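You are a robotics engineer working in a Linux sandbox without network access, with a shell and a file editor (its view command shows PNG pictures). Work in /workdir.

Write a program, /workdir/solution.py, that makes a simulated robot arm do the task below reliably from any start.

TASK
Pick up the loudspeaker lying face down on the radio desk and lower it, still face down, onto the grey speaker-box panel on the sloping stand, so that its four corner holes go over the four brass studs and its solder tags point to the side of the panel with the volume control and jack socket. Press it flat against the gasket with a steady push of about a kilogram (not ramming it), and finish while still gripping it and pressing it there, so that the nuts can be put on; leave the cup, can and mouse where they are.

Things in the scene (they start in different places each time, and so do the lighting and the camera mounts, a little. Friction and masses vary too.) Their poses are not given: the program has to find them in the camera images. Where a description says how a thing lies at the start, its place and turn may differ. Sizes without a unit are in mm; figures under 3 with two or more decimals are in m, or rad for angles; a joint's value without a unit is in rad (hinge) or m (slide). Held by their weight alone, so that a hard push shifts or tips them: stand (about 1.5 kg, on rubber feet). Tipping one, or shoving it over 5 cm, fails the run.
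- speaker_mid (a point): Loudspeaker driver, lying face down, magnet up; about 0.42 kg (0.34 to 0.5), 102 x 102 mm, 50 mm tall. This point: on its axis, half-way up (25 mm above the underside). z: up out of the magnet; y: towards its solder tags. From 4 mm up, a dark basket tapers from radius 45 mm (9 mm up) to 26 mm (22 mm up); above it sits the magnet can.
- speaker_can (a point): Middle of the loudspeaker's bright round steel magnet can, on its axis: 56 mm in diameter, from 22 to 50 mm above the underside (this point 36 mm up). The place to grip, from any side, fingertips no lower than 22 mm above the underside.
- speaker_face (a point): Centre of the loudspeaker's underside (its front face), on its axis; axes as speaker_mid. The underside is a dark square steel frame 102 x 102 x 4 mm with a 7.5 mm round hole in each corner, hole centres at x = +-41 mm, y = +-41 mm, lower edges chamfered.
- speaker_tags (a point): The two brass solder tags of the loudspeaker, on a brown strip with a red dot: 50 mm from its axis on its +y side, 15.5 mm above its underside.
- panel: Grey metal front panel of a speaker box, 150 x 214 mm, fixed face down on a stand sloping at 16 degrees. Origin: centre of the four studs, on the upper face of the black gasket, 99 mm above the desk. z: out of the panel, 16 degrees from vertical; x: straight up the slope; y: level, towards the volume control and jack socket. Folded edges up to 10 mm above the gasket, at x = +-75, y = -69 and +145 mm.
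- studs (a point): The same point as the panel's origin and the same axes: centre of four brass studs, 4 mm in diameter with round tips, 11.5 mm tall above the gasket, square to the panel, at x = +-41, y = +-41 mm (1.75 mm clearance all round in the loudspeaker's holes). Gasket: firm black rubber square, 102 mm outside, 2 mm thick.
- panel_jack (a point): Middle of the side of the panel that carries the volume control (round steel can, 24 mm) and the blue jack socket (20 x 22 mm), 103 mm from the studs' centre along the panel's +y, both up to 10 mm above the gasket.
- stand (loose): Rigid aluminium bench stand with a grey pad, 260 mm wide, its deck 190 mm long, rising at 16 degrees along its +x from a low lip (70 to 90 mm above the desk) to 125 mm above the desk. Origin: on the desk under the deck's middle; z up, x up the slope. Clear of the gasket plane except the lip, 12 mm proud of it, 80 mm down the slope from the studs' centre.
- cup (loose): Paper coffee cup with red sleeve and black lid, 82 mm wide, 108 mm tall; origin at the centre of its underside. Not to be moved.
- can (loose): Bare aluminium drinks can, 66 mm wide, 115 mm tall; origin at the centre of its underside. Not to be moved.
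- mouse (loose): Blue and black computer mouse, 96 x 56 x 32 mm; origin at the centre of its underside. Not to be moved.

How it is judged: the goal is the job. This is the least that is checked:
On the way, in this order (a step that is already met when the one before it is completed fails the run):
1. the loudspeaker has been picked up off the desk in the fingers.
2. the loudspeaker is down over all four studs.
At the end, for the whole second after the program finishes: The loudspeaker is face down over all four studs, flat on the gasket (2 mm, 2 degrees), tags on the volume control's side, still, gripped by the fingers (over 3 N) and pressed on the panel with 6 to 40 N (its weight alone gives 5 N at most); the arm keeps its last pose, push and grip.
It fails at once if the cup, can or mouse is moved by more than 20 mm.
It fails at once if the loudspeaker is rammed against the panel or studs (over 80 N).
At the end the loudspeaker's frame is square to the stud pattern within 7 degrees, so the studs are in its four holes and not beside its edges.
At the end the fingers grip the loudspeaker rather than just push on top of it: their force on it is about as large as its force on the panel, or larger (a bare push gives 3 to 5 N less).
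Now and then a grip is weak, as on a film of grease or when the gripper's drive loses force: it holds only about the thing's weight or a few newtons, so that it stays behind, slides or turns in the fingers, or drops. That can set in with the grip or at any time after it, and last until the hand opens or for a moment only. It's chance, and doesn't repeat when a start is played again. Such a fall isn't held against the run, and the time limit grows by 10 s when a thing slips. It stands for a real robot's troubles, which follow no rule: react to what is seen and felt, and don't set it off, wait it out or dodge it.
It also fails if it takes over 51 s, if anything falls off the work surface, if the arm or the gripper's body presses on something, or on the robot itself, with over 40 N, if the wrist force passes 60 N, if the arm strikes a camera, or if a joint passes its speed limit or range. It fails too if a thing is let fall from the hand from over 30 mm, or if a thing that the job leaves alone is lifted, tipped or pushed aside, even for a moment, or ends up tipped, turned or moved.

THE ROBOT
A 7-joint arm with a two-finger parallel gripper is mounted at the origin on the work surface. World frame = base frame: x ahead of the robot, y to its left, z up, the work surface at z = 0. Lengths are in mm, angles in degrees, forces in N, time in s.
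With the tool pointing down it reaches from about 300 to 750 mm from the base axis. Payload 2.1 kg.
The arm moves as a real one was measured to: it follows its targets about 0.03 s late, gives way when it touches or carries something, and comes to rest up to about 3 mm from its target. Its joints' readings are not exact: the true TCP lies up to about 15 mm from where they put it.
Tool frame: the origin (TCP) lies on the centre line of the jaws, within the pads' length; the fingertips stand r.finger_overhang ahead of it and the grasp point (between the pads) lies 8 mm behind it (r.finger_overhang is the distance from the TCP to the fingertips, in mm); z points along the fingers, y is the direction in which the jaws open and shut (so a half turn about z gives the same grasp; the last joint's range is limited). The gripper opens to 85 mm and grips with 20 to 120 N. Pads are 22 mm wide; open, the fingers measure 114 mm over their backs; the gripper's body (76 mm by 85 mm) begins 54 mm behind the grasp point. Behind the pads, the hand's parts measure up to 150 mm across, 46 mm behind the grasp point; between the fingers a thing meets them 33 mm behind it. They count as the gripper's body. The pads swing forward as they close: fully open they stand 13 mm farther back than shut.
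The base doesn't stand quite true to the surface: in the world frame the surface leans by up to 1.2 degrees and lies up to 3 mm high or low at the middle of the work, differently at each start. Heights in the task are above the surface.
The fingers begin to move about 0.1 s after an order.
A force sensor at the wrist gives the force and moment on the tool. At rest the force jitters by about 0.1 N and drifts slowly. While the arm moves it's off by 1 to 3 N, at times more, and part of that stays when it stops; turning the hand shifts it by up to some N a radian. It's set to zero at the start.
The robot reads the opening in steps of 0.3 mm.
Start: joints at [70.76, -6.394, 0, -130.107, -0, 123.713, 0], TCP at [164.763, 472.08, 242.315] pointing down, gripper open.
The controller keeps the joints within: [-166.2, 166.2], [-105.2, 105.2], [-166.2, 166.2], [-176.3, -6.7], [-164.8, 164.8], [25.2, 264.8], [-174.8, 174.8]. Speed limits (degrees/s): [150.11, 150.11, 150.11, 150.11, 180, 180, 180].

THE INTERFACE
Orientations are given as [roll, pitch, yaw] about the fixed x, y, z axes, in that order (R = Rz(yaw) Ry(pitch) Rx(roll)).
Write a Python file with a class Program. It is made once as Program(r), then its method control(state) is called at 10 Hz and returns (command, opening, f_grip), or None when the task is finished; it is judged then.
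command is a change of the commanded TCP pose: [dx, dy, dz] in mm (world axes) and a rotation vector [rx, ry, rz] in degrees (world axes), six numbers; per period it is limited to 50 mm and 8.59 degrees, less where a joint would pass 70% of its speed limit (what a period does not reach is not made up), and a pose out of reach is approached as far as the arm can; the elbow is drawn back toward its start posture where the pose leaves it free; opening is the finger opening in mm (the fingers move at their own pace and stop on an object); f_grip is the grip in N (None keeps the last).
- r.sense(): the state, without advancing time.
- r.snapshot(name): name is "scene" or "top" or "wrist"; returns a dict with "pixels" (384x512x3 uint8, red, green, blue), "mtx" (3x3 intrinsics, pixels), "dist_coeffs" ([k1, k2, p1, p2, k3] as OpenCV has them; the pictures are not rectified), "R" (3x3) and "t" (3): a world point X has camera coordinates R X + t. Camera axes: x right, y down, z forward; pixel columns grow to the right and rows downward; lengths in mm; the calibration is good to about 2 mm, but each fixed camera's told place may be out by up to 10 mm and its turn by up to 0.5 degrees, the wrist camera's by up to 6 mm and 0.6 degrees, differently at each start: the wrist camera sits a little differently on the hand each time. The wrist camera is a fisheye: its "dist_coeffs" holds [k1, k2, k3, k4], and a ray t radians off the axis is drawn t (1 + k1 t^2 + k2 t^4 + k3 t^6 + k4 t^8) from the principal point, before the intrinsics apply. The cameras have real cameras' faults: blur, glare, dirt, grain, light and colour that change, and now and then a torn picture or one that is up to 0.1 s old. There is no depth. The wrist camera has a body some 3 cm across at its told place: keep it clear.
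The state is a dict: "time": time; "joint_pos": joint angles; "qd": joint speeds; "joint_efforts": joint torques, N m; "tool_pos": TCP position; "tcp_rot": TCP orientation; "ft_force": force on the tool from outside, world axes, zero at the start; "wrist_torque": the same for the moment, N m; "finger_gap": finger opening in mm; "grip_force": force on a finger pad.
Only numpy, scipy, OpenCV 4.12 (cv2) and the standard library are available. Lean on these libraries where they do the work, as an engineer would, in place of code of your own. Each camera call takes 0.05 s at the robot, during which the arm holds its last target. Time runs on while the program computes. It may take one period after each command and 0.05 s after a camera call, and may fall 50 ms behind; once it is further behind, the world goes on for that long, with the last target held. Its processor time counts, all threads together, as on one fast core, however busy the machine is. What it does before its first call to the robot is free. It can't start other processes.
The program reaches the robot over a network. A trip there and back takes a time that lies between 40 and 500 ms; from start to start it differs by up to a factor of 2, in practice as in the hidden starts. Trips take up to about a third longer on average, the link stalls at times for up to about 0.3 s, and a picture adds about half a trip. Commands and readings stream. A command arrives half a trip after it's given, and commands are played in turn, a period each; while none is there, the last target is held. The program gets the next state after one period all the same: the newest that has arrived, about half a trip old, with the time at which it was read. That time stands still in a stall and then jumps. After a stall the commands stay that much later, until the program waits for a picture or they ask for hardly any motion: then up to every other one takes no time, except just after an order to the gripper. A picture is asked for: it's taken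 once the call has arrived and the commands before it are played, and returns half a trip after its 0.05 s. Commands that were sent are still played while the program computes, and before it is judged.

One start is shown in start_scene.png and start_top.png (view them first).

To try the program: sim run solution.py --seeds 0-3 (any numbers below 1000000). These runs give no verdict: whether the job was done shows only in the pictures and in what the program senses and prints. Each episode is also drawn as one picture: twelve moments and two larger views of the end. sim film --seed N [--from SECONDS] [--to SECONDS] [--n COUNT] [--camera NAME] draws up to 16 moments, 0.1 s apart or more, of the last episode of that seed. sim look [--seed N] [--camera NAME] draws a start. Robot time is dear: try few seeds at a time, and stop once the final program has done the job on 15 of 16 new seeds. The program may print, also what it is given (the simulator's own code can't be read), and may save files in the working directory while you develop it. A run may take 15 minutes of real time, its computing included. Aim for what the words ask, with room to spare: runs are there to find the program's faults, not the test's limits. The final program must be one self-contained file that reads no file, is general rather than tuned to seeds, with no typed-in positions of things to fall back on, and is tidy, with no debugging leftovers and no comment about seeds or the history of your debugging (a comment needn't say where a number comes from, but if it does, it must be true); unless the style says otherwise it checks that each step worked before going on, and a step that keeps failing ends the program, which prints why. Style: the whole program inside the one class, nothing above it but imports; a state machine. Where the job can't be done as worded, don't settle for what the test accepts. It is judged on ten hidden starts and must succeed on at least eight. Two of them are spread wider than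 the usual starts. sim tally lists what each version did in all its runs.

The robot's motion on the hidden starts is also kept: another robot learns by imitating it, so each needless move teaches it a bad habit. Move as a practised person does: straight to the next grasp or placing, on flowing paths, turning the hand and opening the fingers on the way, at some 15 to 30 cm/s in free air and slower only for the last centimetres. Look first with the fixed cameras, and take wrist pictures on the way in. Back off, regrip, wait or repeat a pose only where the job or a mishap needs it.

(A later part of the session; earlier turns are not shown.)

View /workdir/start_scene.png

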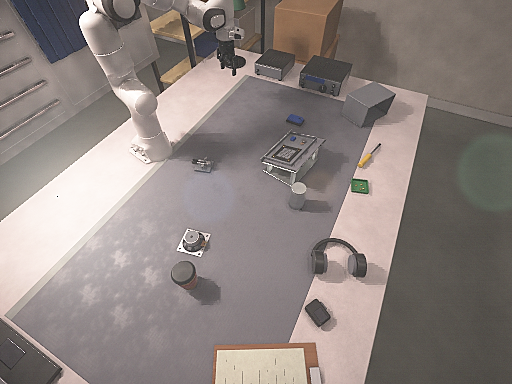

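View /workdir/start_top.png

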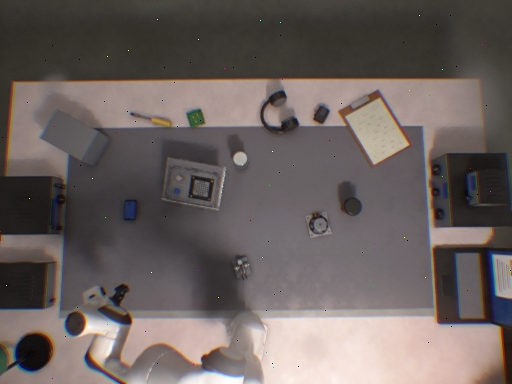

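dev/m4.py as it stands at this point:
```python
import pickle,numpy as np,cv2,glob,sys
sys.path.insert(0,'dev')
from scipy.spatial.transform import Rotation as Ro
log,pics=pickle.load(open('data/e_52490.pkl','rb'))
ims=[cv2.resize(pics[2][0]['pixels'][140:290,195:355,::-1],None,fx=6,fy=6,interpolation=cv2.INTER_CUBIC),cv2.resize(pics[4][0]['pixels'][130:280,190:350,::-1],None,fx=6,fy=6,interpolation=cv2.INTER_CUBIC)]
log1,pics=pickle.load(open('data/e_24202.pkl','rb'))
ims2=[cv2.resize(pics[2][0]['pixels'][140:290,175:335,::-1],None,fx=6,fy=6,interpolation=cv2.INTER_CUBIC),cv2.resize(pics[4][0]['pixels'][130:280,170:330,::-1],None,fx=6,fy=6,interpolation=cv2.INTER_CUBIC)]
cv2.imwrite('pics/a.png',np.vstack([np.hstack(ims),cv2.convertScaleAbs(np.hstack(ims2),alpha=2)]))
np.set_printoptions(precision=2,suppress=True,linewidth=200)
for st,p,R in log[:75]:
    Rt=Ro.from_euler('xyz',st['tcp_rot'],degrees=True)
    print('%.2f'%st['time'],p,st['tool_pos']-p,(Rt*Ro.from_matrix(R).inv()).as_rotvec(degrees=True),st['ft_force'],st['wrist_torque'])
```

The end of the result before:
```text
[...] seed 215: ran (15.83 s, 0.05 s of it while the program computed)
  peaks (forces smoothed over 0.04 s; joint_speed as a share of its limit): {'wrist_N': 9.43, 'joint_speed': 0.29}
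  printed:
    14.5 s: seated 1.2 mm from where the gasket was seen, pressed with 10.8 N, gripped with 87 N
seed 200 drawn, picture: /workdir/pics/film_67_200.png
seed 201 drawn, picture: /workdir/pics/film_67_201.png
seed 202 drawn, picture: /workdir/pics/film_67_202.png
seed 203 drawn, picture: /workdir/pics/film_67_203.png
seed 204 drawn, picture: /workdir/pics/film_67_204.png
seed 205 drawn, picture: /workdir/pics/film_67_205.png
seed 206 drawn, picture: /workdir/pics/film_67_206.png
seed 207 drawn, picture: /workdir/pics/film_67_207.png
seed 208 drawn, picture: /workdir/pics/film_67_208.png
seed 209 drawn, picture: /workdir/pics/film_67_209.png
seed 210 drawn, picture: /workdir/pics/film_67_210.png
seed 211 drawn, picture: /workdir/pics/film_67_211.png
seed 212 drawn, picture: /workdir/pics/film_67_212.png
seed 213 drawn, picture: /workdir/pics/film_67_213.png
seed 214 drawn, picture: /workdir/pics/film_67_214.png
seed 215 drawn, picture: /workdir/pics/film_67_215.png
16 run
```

```bash
cd /workdir; python3 - <<'E'
import cv2,numpy as np
ims=[]
for s in range(200,216):
    im=cv2.imread(f'pics/film_67_{s}.png')
    a=cv2.resize(im[675+130:675+340,190:430],None,fx=2,fy=2,interpolation=cv2.INTER_CUBIC)
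    cv2.putText(a,str(s),(5,25),0,.8,(0,255,255),2);ims.append(a)
cv2.imwrite('pics/a.png',np.vstack([np.hstack(ims[i:i+4]) for i in range(0,16,4)]))
ims=[]
for s in range(200,216):
    im=cv2.imread(f'pics/film_67_{s}.png')
    ims.append(cv2.resize(np.hstack([im[0:225,0:300],im[450:675,900:1200]]),None,fx=1.05,fy=1.05))
ims+=[ims[0]*0]*2
cv2.imwrite('pics/b.png',np.vstack([np.hstack(ims[i:i+3]) for i in range(0,18,3)]))
E
sim film --seed 211 --from 12.5 --to 21.5 --n 12 --camera wrist
```

View /workdir/pics/a.png

View /workdir/pics/b.png

```text
picture: /workdir/pics/part_1_211.png
```

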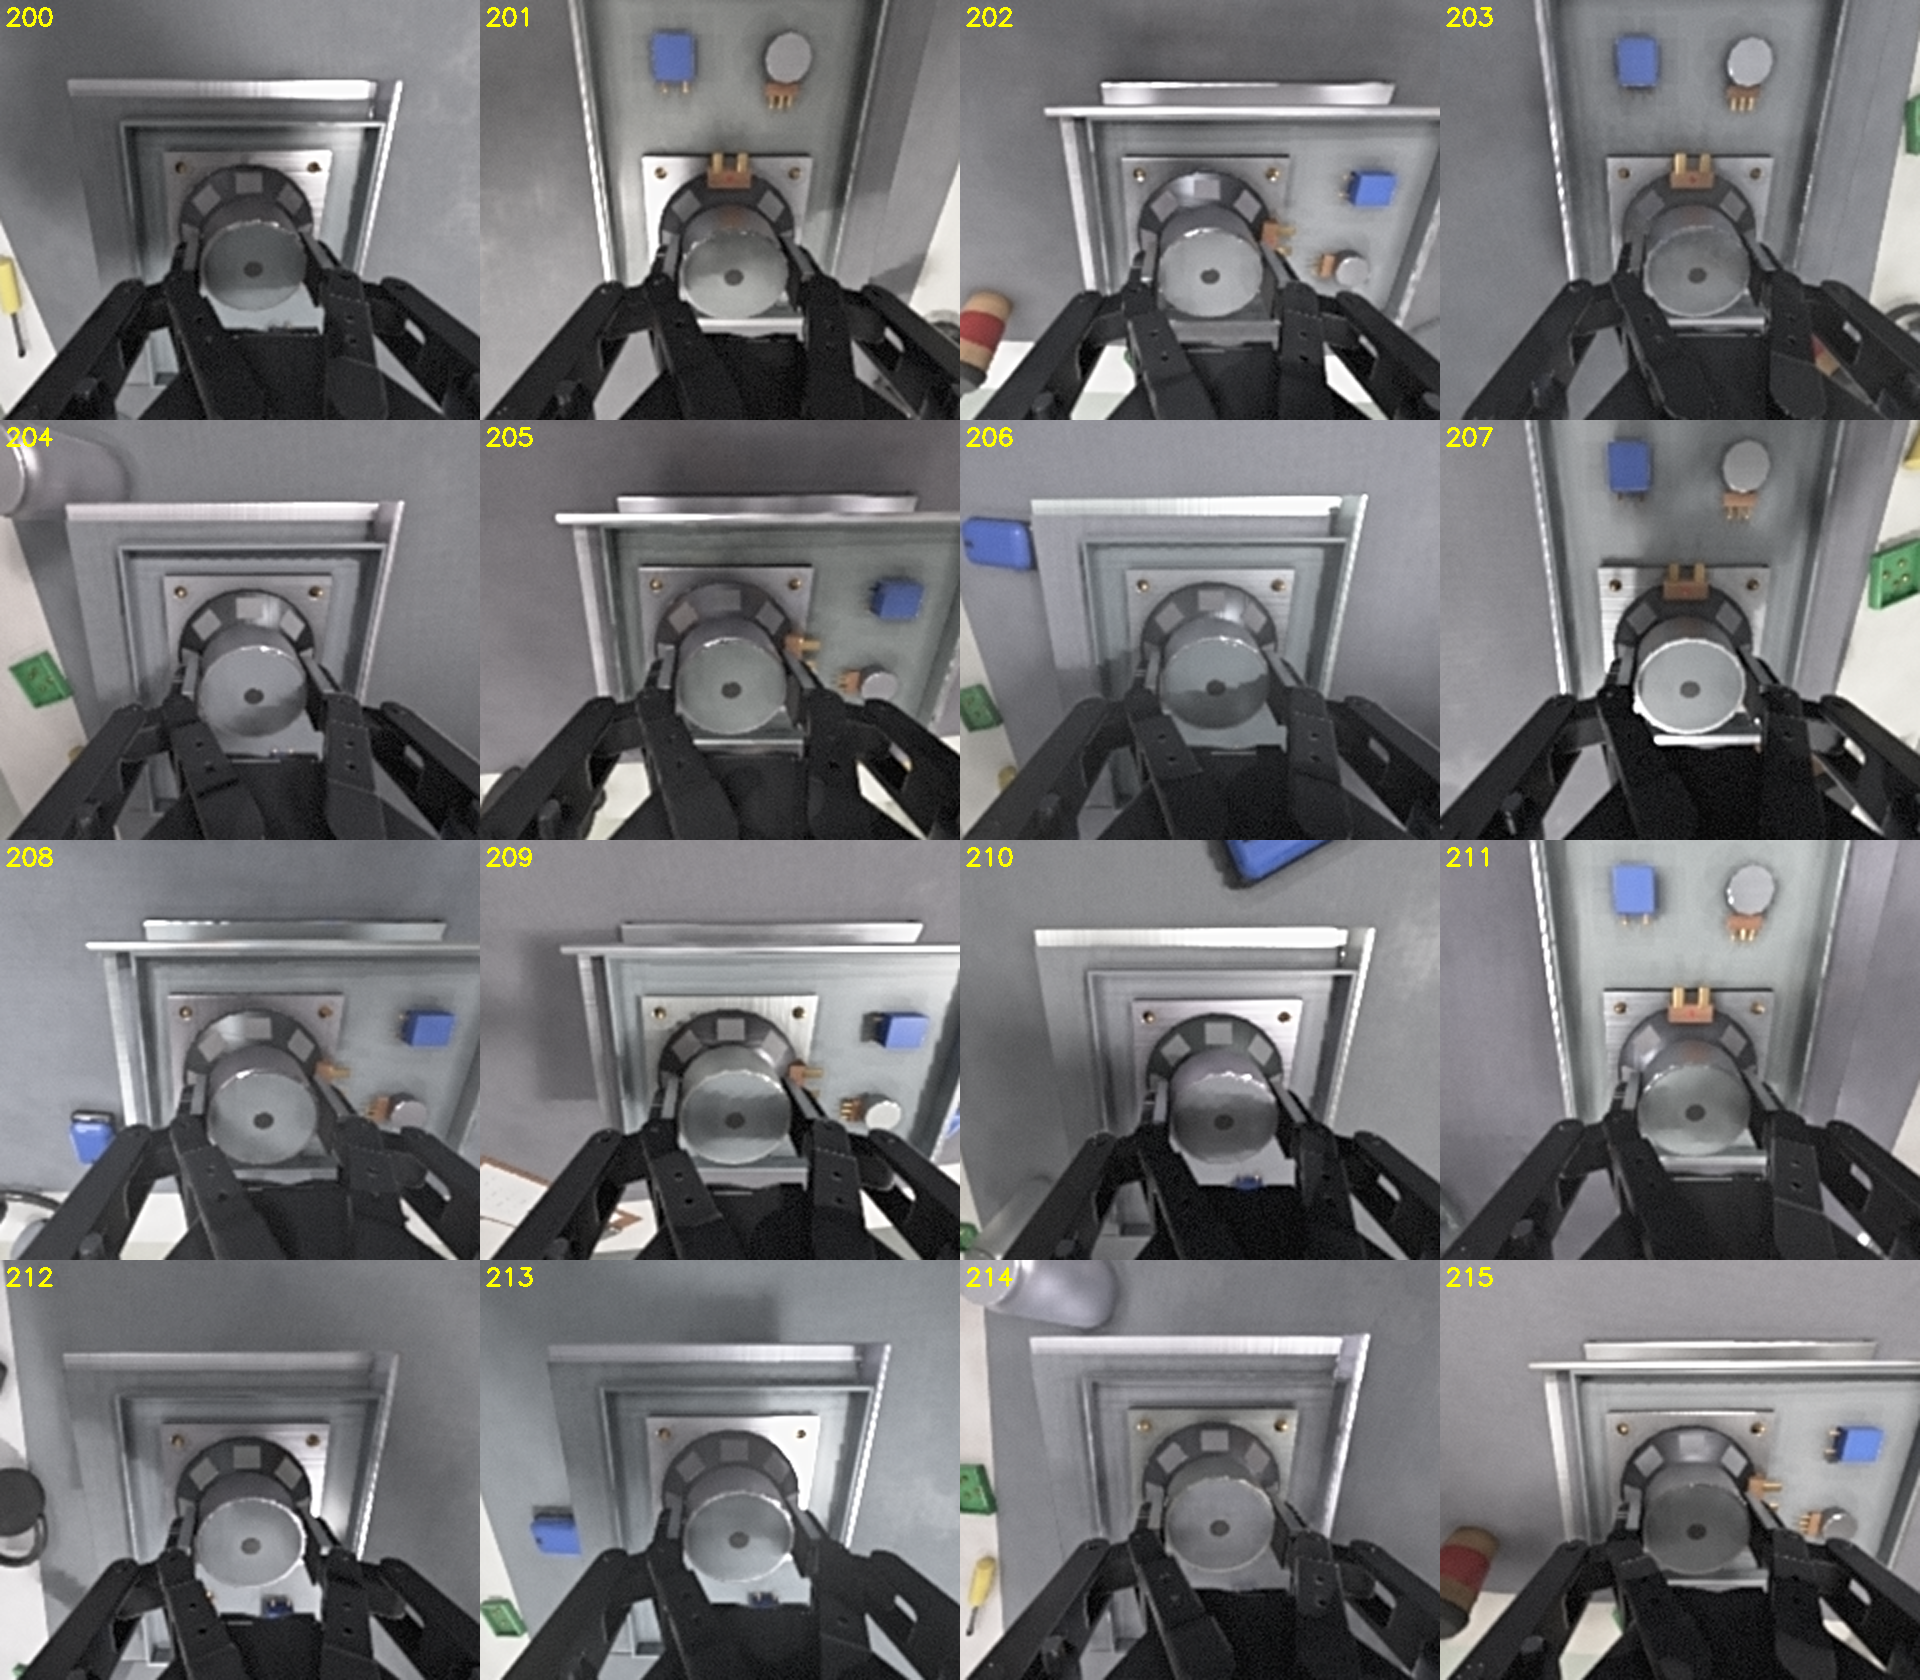

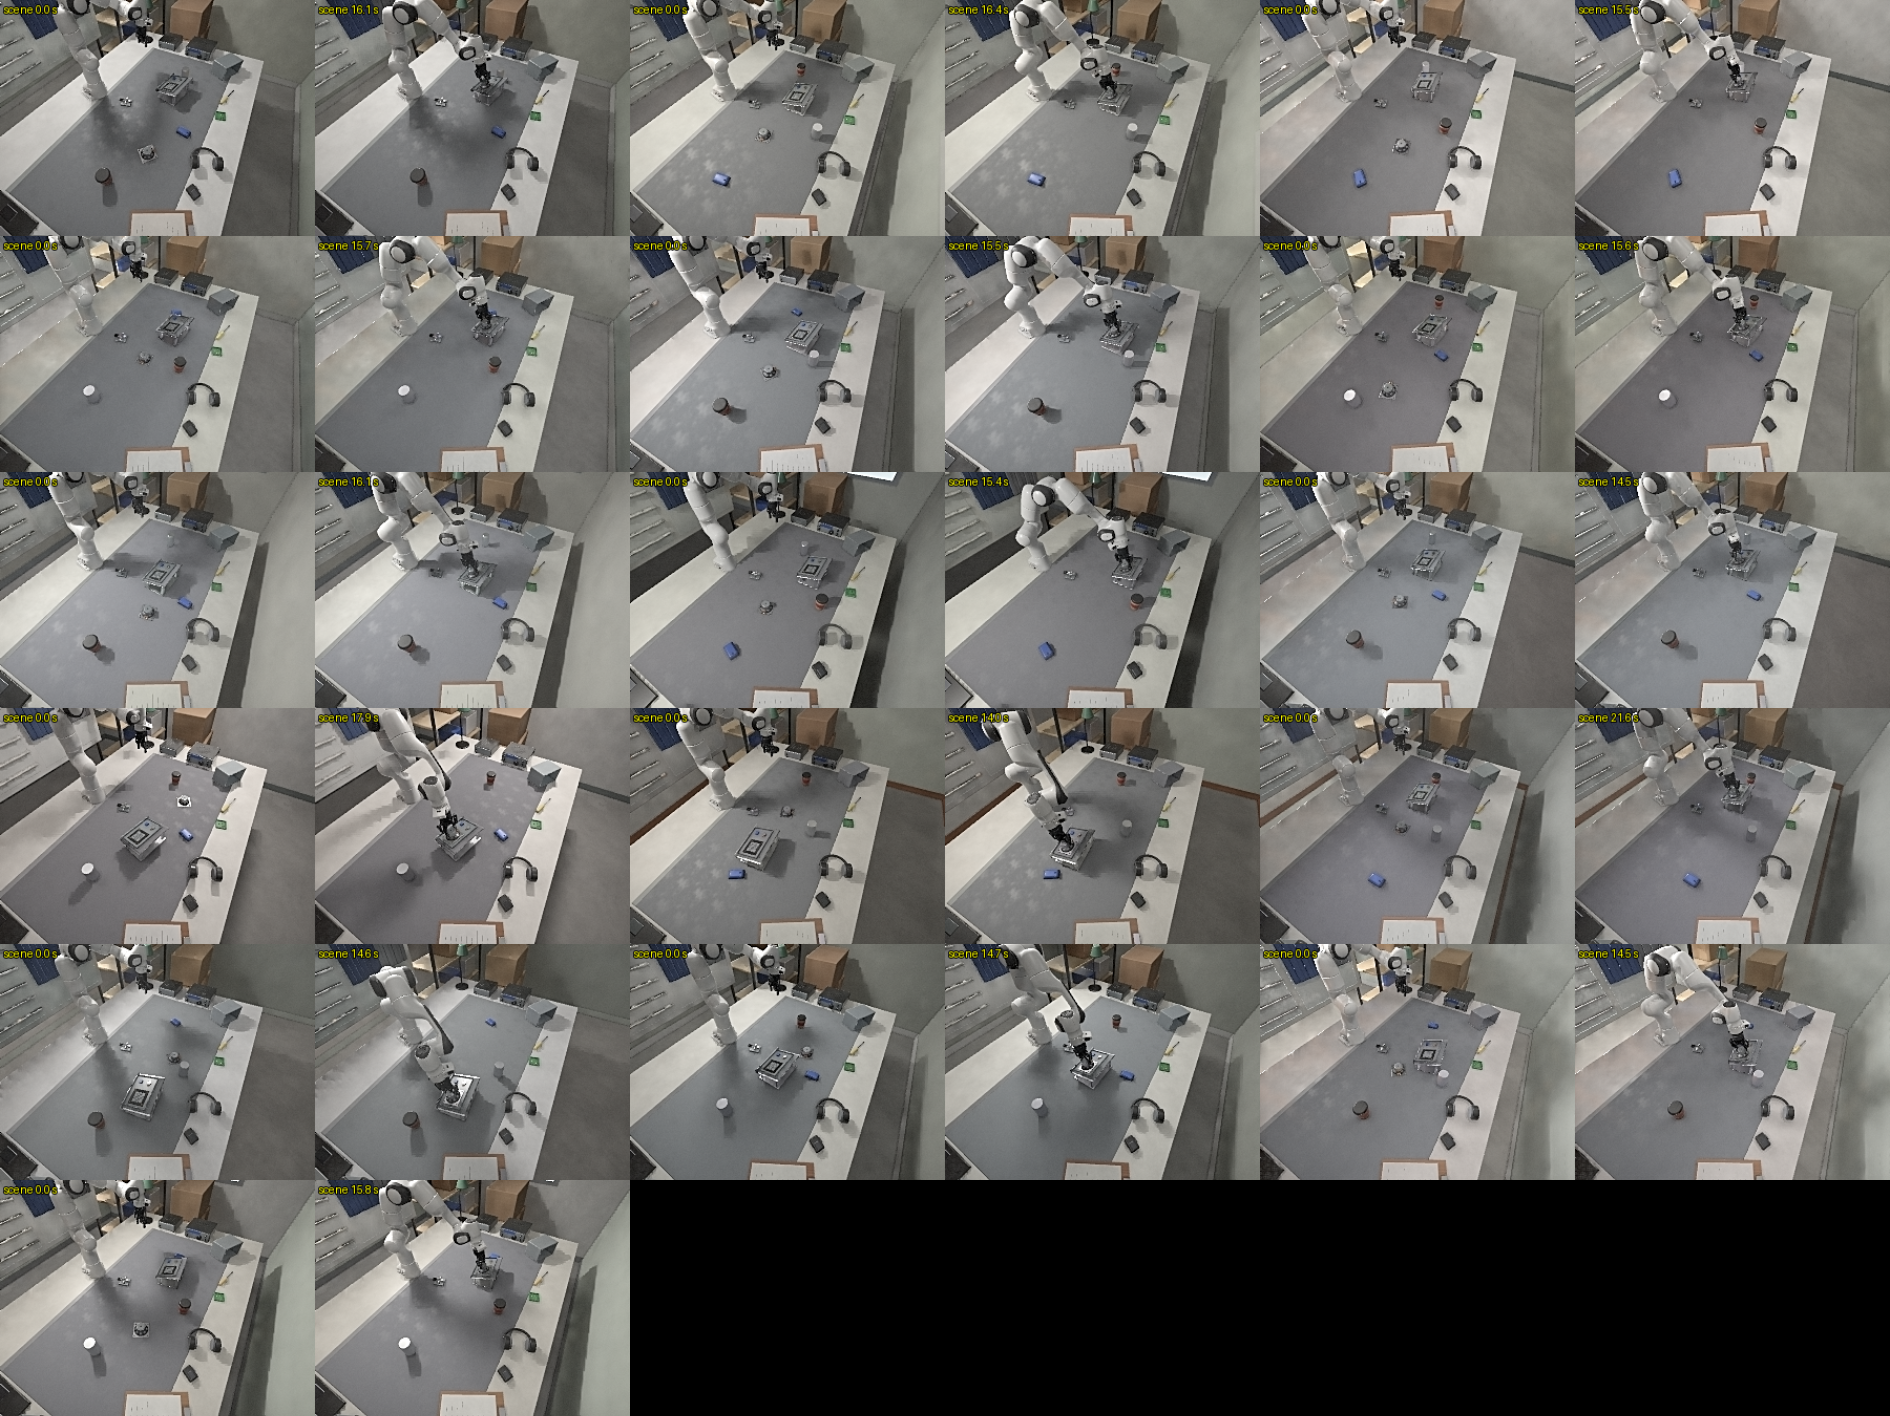

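View /workdir/pics/part_1_211.png

```bash
cd /workdir; sim tally; grep -niE "seed|debug|pickle|open\(" solution.py; sed -n 325,440p solution.py
```

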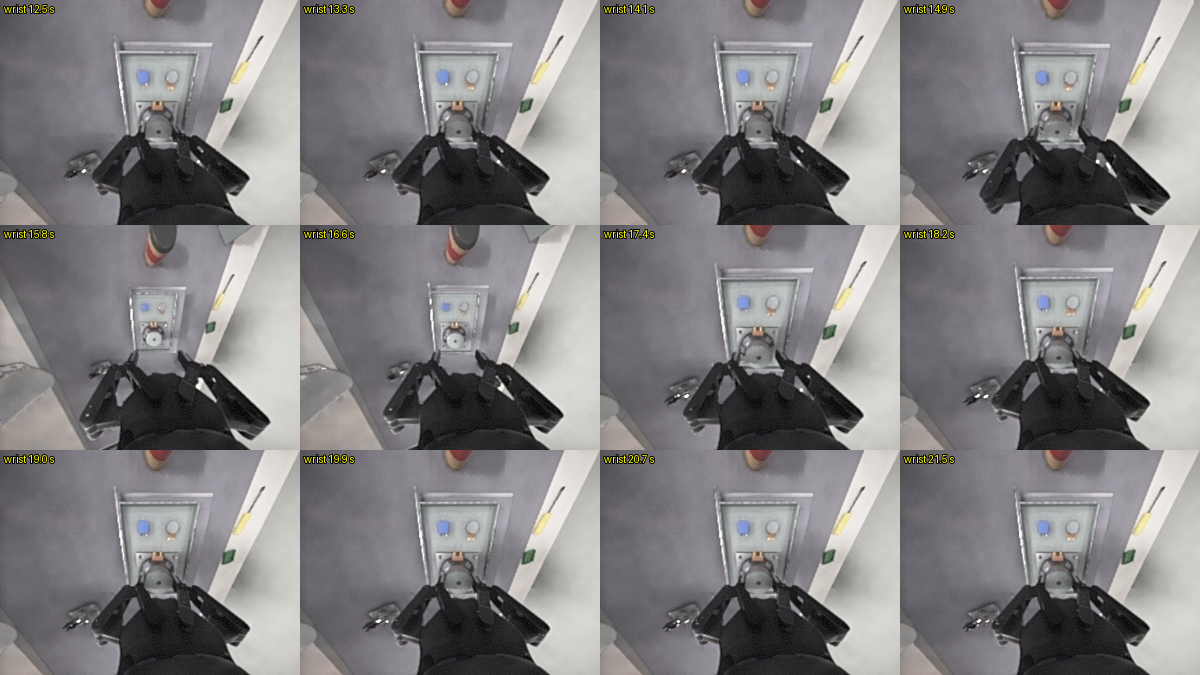

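```text
version 1, dev/dump.py: 22 runs, on seeds 0-19; peak wrist force 0 N, highest fall 0 mm, largest shift of a thing to be left alone 0 mm
version 2, dev/explore.py: 2 runs, on seeds 0-1; peak wrist force 4 N, highest fall 0 mm, largest shift of a thing to be left alone 0 mm
version 3, dev/run.py: 2 runs, on seeds 0-1; peak wrist force 10 N, highest fall 0 mm, largest shift of a thing to be left alone 0 mm
version 4, dev/run.py: 3 runs, on seeds 2-4; peak wrist force 15 N, highest fall 0 mm, largest shift of a thing to be left alone 0 mm
version 5, dev/run.py: 8 runs, on seeds 5-12; peak wrist force 13 N, highest fall 0 mm, largest shift of a thing to be left alone 0 mm
version 6, dev/run_inject.py: 1 runs, on seeds 13; peak wrist force 12 N, highest fall 90 mm, largest shift of a thing to be left alone 0 mm
version 7, dev/run_inject.py: 1 runs, on seeds 14; peak wrist force 11 N, highest fall 53 mm, largest shift of a thing to be left alone 82 mm
version 8, dev/run_inject.py: 1 runs, on seeds 15; peak wrist force 11 N, highest fall 23 mm, largest shift of a thing to be left alone 0 mm
version 9, dev/run_inject.py: 1 runs, on seeds 16; peak wrist force 10 N, highest fall 2 mm, largest shift of a thing to be left alone 0 mm
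version 10, solution.py: 8 runs, on seeds 100-107; peak wrist force 11 N, highest fall 0 mm, largest shift of a thing to be left alone 0 mm
version 11, dev/run.py: 2 runs, on seeds 105-106; peak wrist force 11 N, highest fall 0 mm, largest shift of a thing to be left alone 0 mm
version 12, solution.py as it stands: 16 runs, on seeds 200-215; peak wrist force 14 N, highest fall 0 mm, largest shift of a thing to be left alone 0 mm
127:            yield from self.wait_open(80)
251:            yield from self.wait_open(68)
256:        yield from self.wait_open(80)
410:    def wait_open(self, gap):
        return view

    # ------------------------------------------------------------------ planning and motion

    def backed(self, distance):
        return self.coordinates(self.tool_pose(self.aim) @ self.pose((0, 0, -distance)), self.aim[3])

    @staticmethod
    def raised(coordinates, height):
        return np.r_[coordinates[:2], max(coordinates[2], height), coordinates[3:]]

    @staticmethod
    def lean(up):
        """The rotation vector that tips the vertical over to a direction."""
        axis = np.cross((0, 0, 1), up)
        return axis * np.degrees(np.arccos(np.clip(up[2], -1, 1))) / (np.linalg.norm(axis) + 1e-12)

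    @staticmethod
    def bearing(T):
        return np.degrees(np.arctan2(T[1, 3], T[0, 3]))

    def tool_pose(self, coordinates):
        """The pose for (x, y, z, yaw, lean about x, lean about y) of a hand that points down."""
        x, y, z, yaw, lean_x, lean_y = coordinates
        return self.pose((x, y, z), (lean_x, lean_y, 0)) @ self.pose(rotvec=(0, 0, yaw)) @ self.pose(rotvec=(180, 0, 0))

    def coordinates(self, T, near_yaw):
        """The inverse of tool_pose, with the yaw within half a turn of near_yaw."""
        lean = self.lean(-T[:3, 2])
        upright = self.pose(rotvec=-lean) @ T
        yaw = np.degrees(np.arctan2(upright[1, 0], upright[0, 0]))
        return np.r_[T[:3, 3], near_yaw + (yaw - near_yaw + 180) % 360 - 180, lean[:2]]

    def grip(self, height, quarter=None):
        """The tool in the speaker's frame, on its axis and square to its edges."""
        return self.tool_pose((0, 0, height, 90 * (self.quarter if quarter is None else quarter), 0, 0))

    def view_pose(self, quarter):
        return self.panel @ self.grip(self.GRIP_HEIGHT + self.VIEW_UP, quarter) @ self.pose((self.VIEW_BACK, 0, 0))

    def duration(self, a, b, speed):
        return max(np.linalg.norm((b - a)[:3]) / speed, np.linalg.norm((b - a)[3:]) / self.TURN_SPEED)

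    def choose_grip(self, wrist_range):
        """Picks the quickest side to grip from that keeps the hand off the stand and the last joint in range."""
        options = []
        for quarter in range(4):
            at_speaker, at_panel = self.speaker @ self.grip(self.GRIP_HEIGHT, quarter), self.view_pose(quarter)
            pick, place = [self.coordinates(T, self.bearing(T)) for T in (at_speaker, at_panel)]
            wrist = max(abs(pick[3] - self.bearing(at_speaker)), abs(place[3] - self.bearing(at_panel)))
            turning = abs(pick[3] - self.aim[3]) + abs(place[3] - pick[3])
            room = min(self.beside_stand(at_speaker @ self.pose((0, side, 0))) for side in (-75, 75))
            cramped = max(0, 15 - room) if self.speaker[2, 3] < 50 else 0
            cost = (self.duration(self.aim, pick, self.SPEED) + self.duration(pick, place, self.SPEED)
                    + turning / 300 + max(0, wrist - wrist_range) + cramped / 5)
            options.append((cost, quarter, pick[3], place[3]))
        _, self.quarter, self.pick_yaw, self.place_yaw = min(options)

    def command(self, aim):
        before, after = self.tool_pose(self.aim), self.tool_pose(aim)
        self.aim = aim
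        turn = Rotation.from_matrix(after[:3, :3] @ before[:3, :3].T).as_rotvec(degrees=True)
        return np.r_[after[:3, 3] - before[:3, 3], turn]

    def nudge(self, step):
        """The command that shifts and turns the held speaker by a step in its own frame."""
        target = self.tool_pose(self.aim) @ self.held @ self.pose(step[:3], step[3:]) @ np.linalg.inv(self.held)
        return self.command(self.coordinates(target, self.aim[3]))

    def wait(self, periods):
        for _ in range(periods):
            yield np.zeros(6)

    def close(self):
        """Closes the fingers, and notes what the sensor would read with the speaker hanging from them."""
        self.opening, narrow = 0.0, 0
        for _ in range(20):
            yield from self.wait(1)
            if self.state["finger_gap"] > 60:
                self.tare = self.wrench() - (0, 0, self.WEIGHT, 0, 0, 0)
            else:
                narrow += 1
            if self.firm() or narrow > 4:
                return

    def wait_open(self, gap):
        for _ in range(15):
            if self.state["finger_gap"] > gap:
                return
            yield from self.wait(1)

    def settle(self):
        """Waits for the readings to catch up with the commands."""
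        for _ in range(10):
            before = self.state
            yield from self.wait(1)
            moved = np.linalg.norm(self.state["tool_pos"] - before["tool_pos"])
            behind = np.linalg.norm(self.state["tool_pos"] - self.aim[:3])
            if self.state["time"] > before["time"] and moved < 2 and behind < 6:
                return

    def move(self, waypoints, speed=SPEED, guard=None):
        """Follows the waypoints, with corners and ends smoothed. Brakes and returns False if the guard fails."""
        points = np.array([self.aim, *waypoints])
        times = np.cumsum([0] + [self.duration(a, b, speed) + 1e-6 for a, b in zip(points, points[1:])])
        ticks = np.linspace(0, times[-1], int(np.ceil(times[-1] / self.PERIOD)) + 1)
        ramp = np.array([1, 2, 2, 2, 2, 2, 1]) / 12     # about as long as one swing of the arm, so none is set off
        steps = np.column_stack([np.convolve(np.diff(np.interp(ticks, times, column)), ramp) for column in points.T])
        for step in steps:
            if guard is not None and not guard():
                for share in (0.7, 0.4, 0.15):
                    yield self.command(self.aim + share * step)
                return False
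            yield self.command(self.aim + step)
        return True
```

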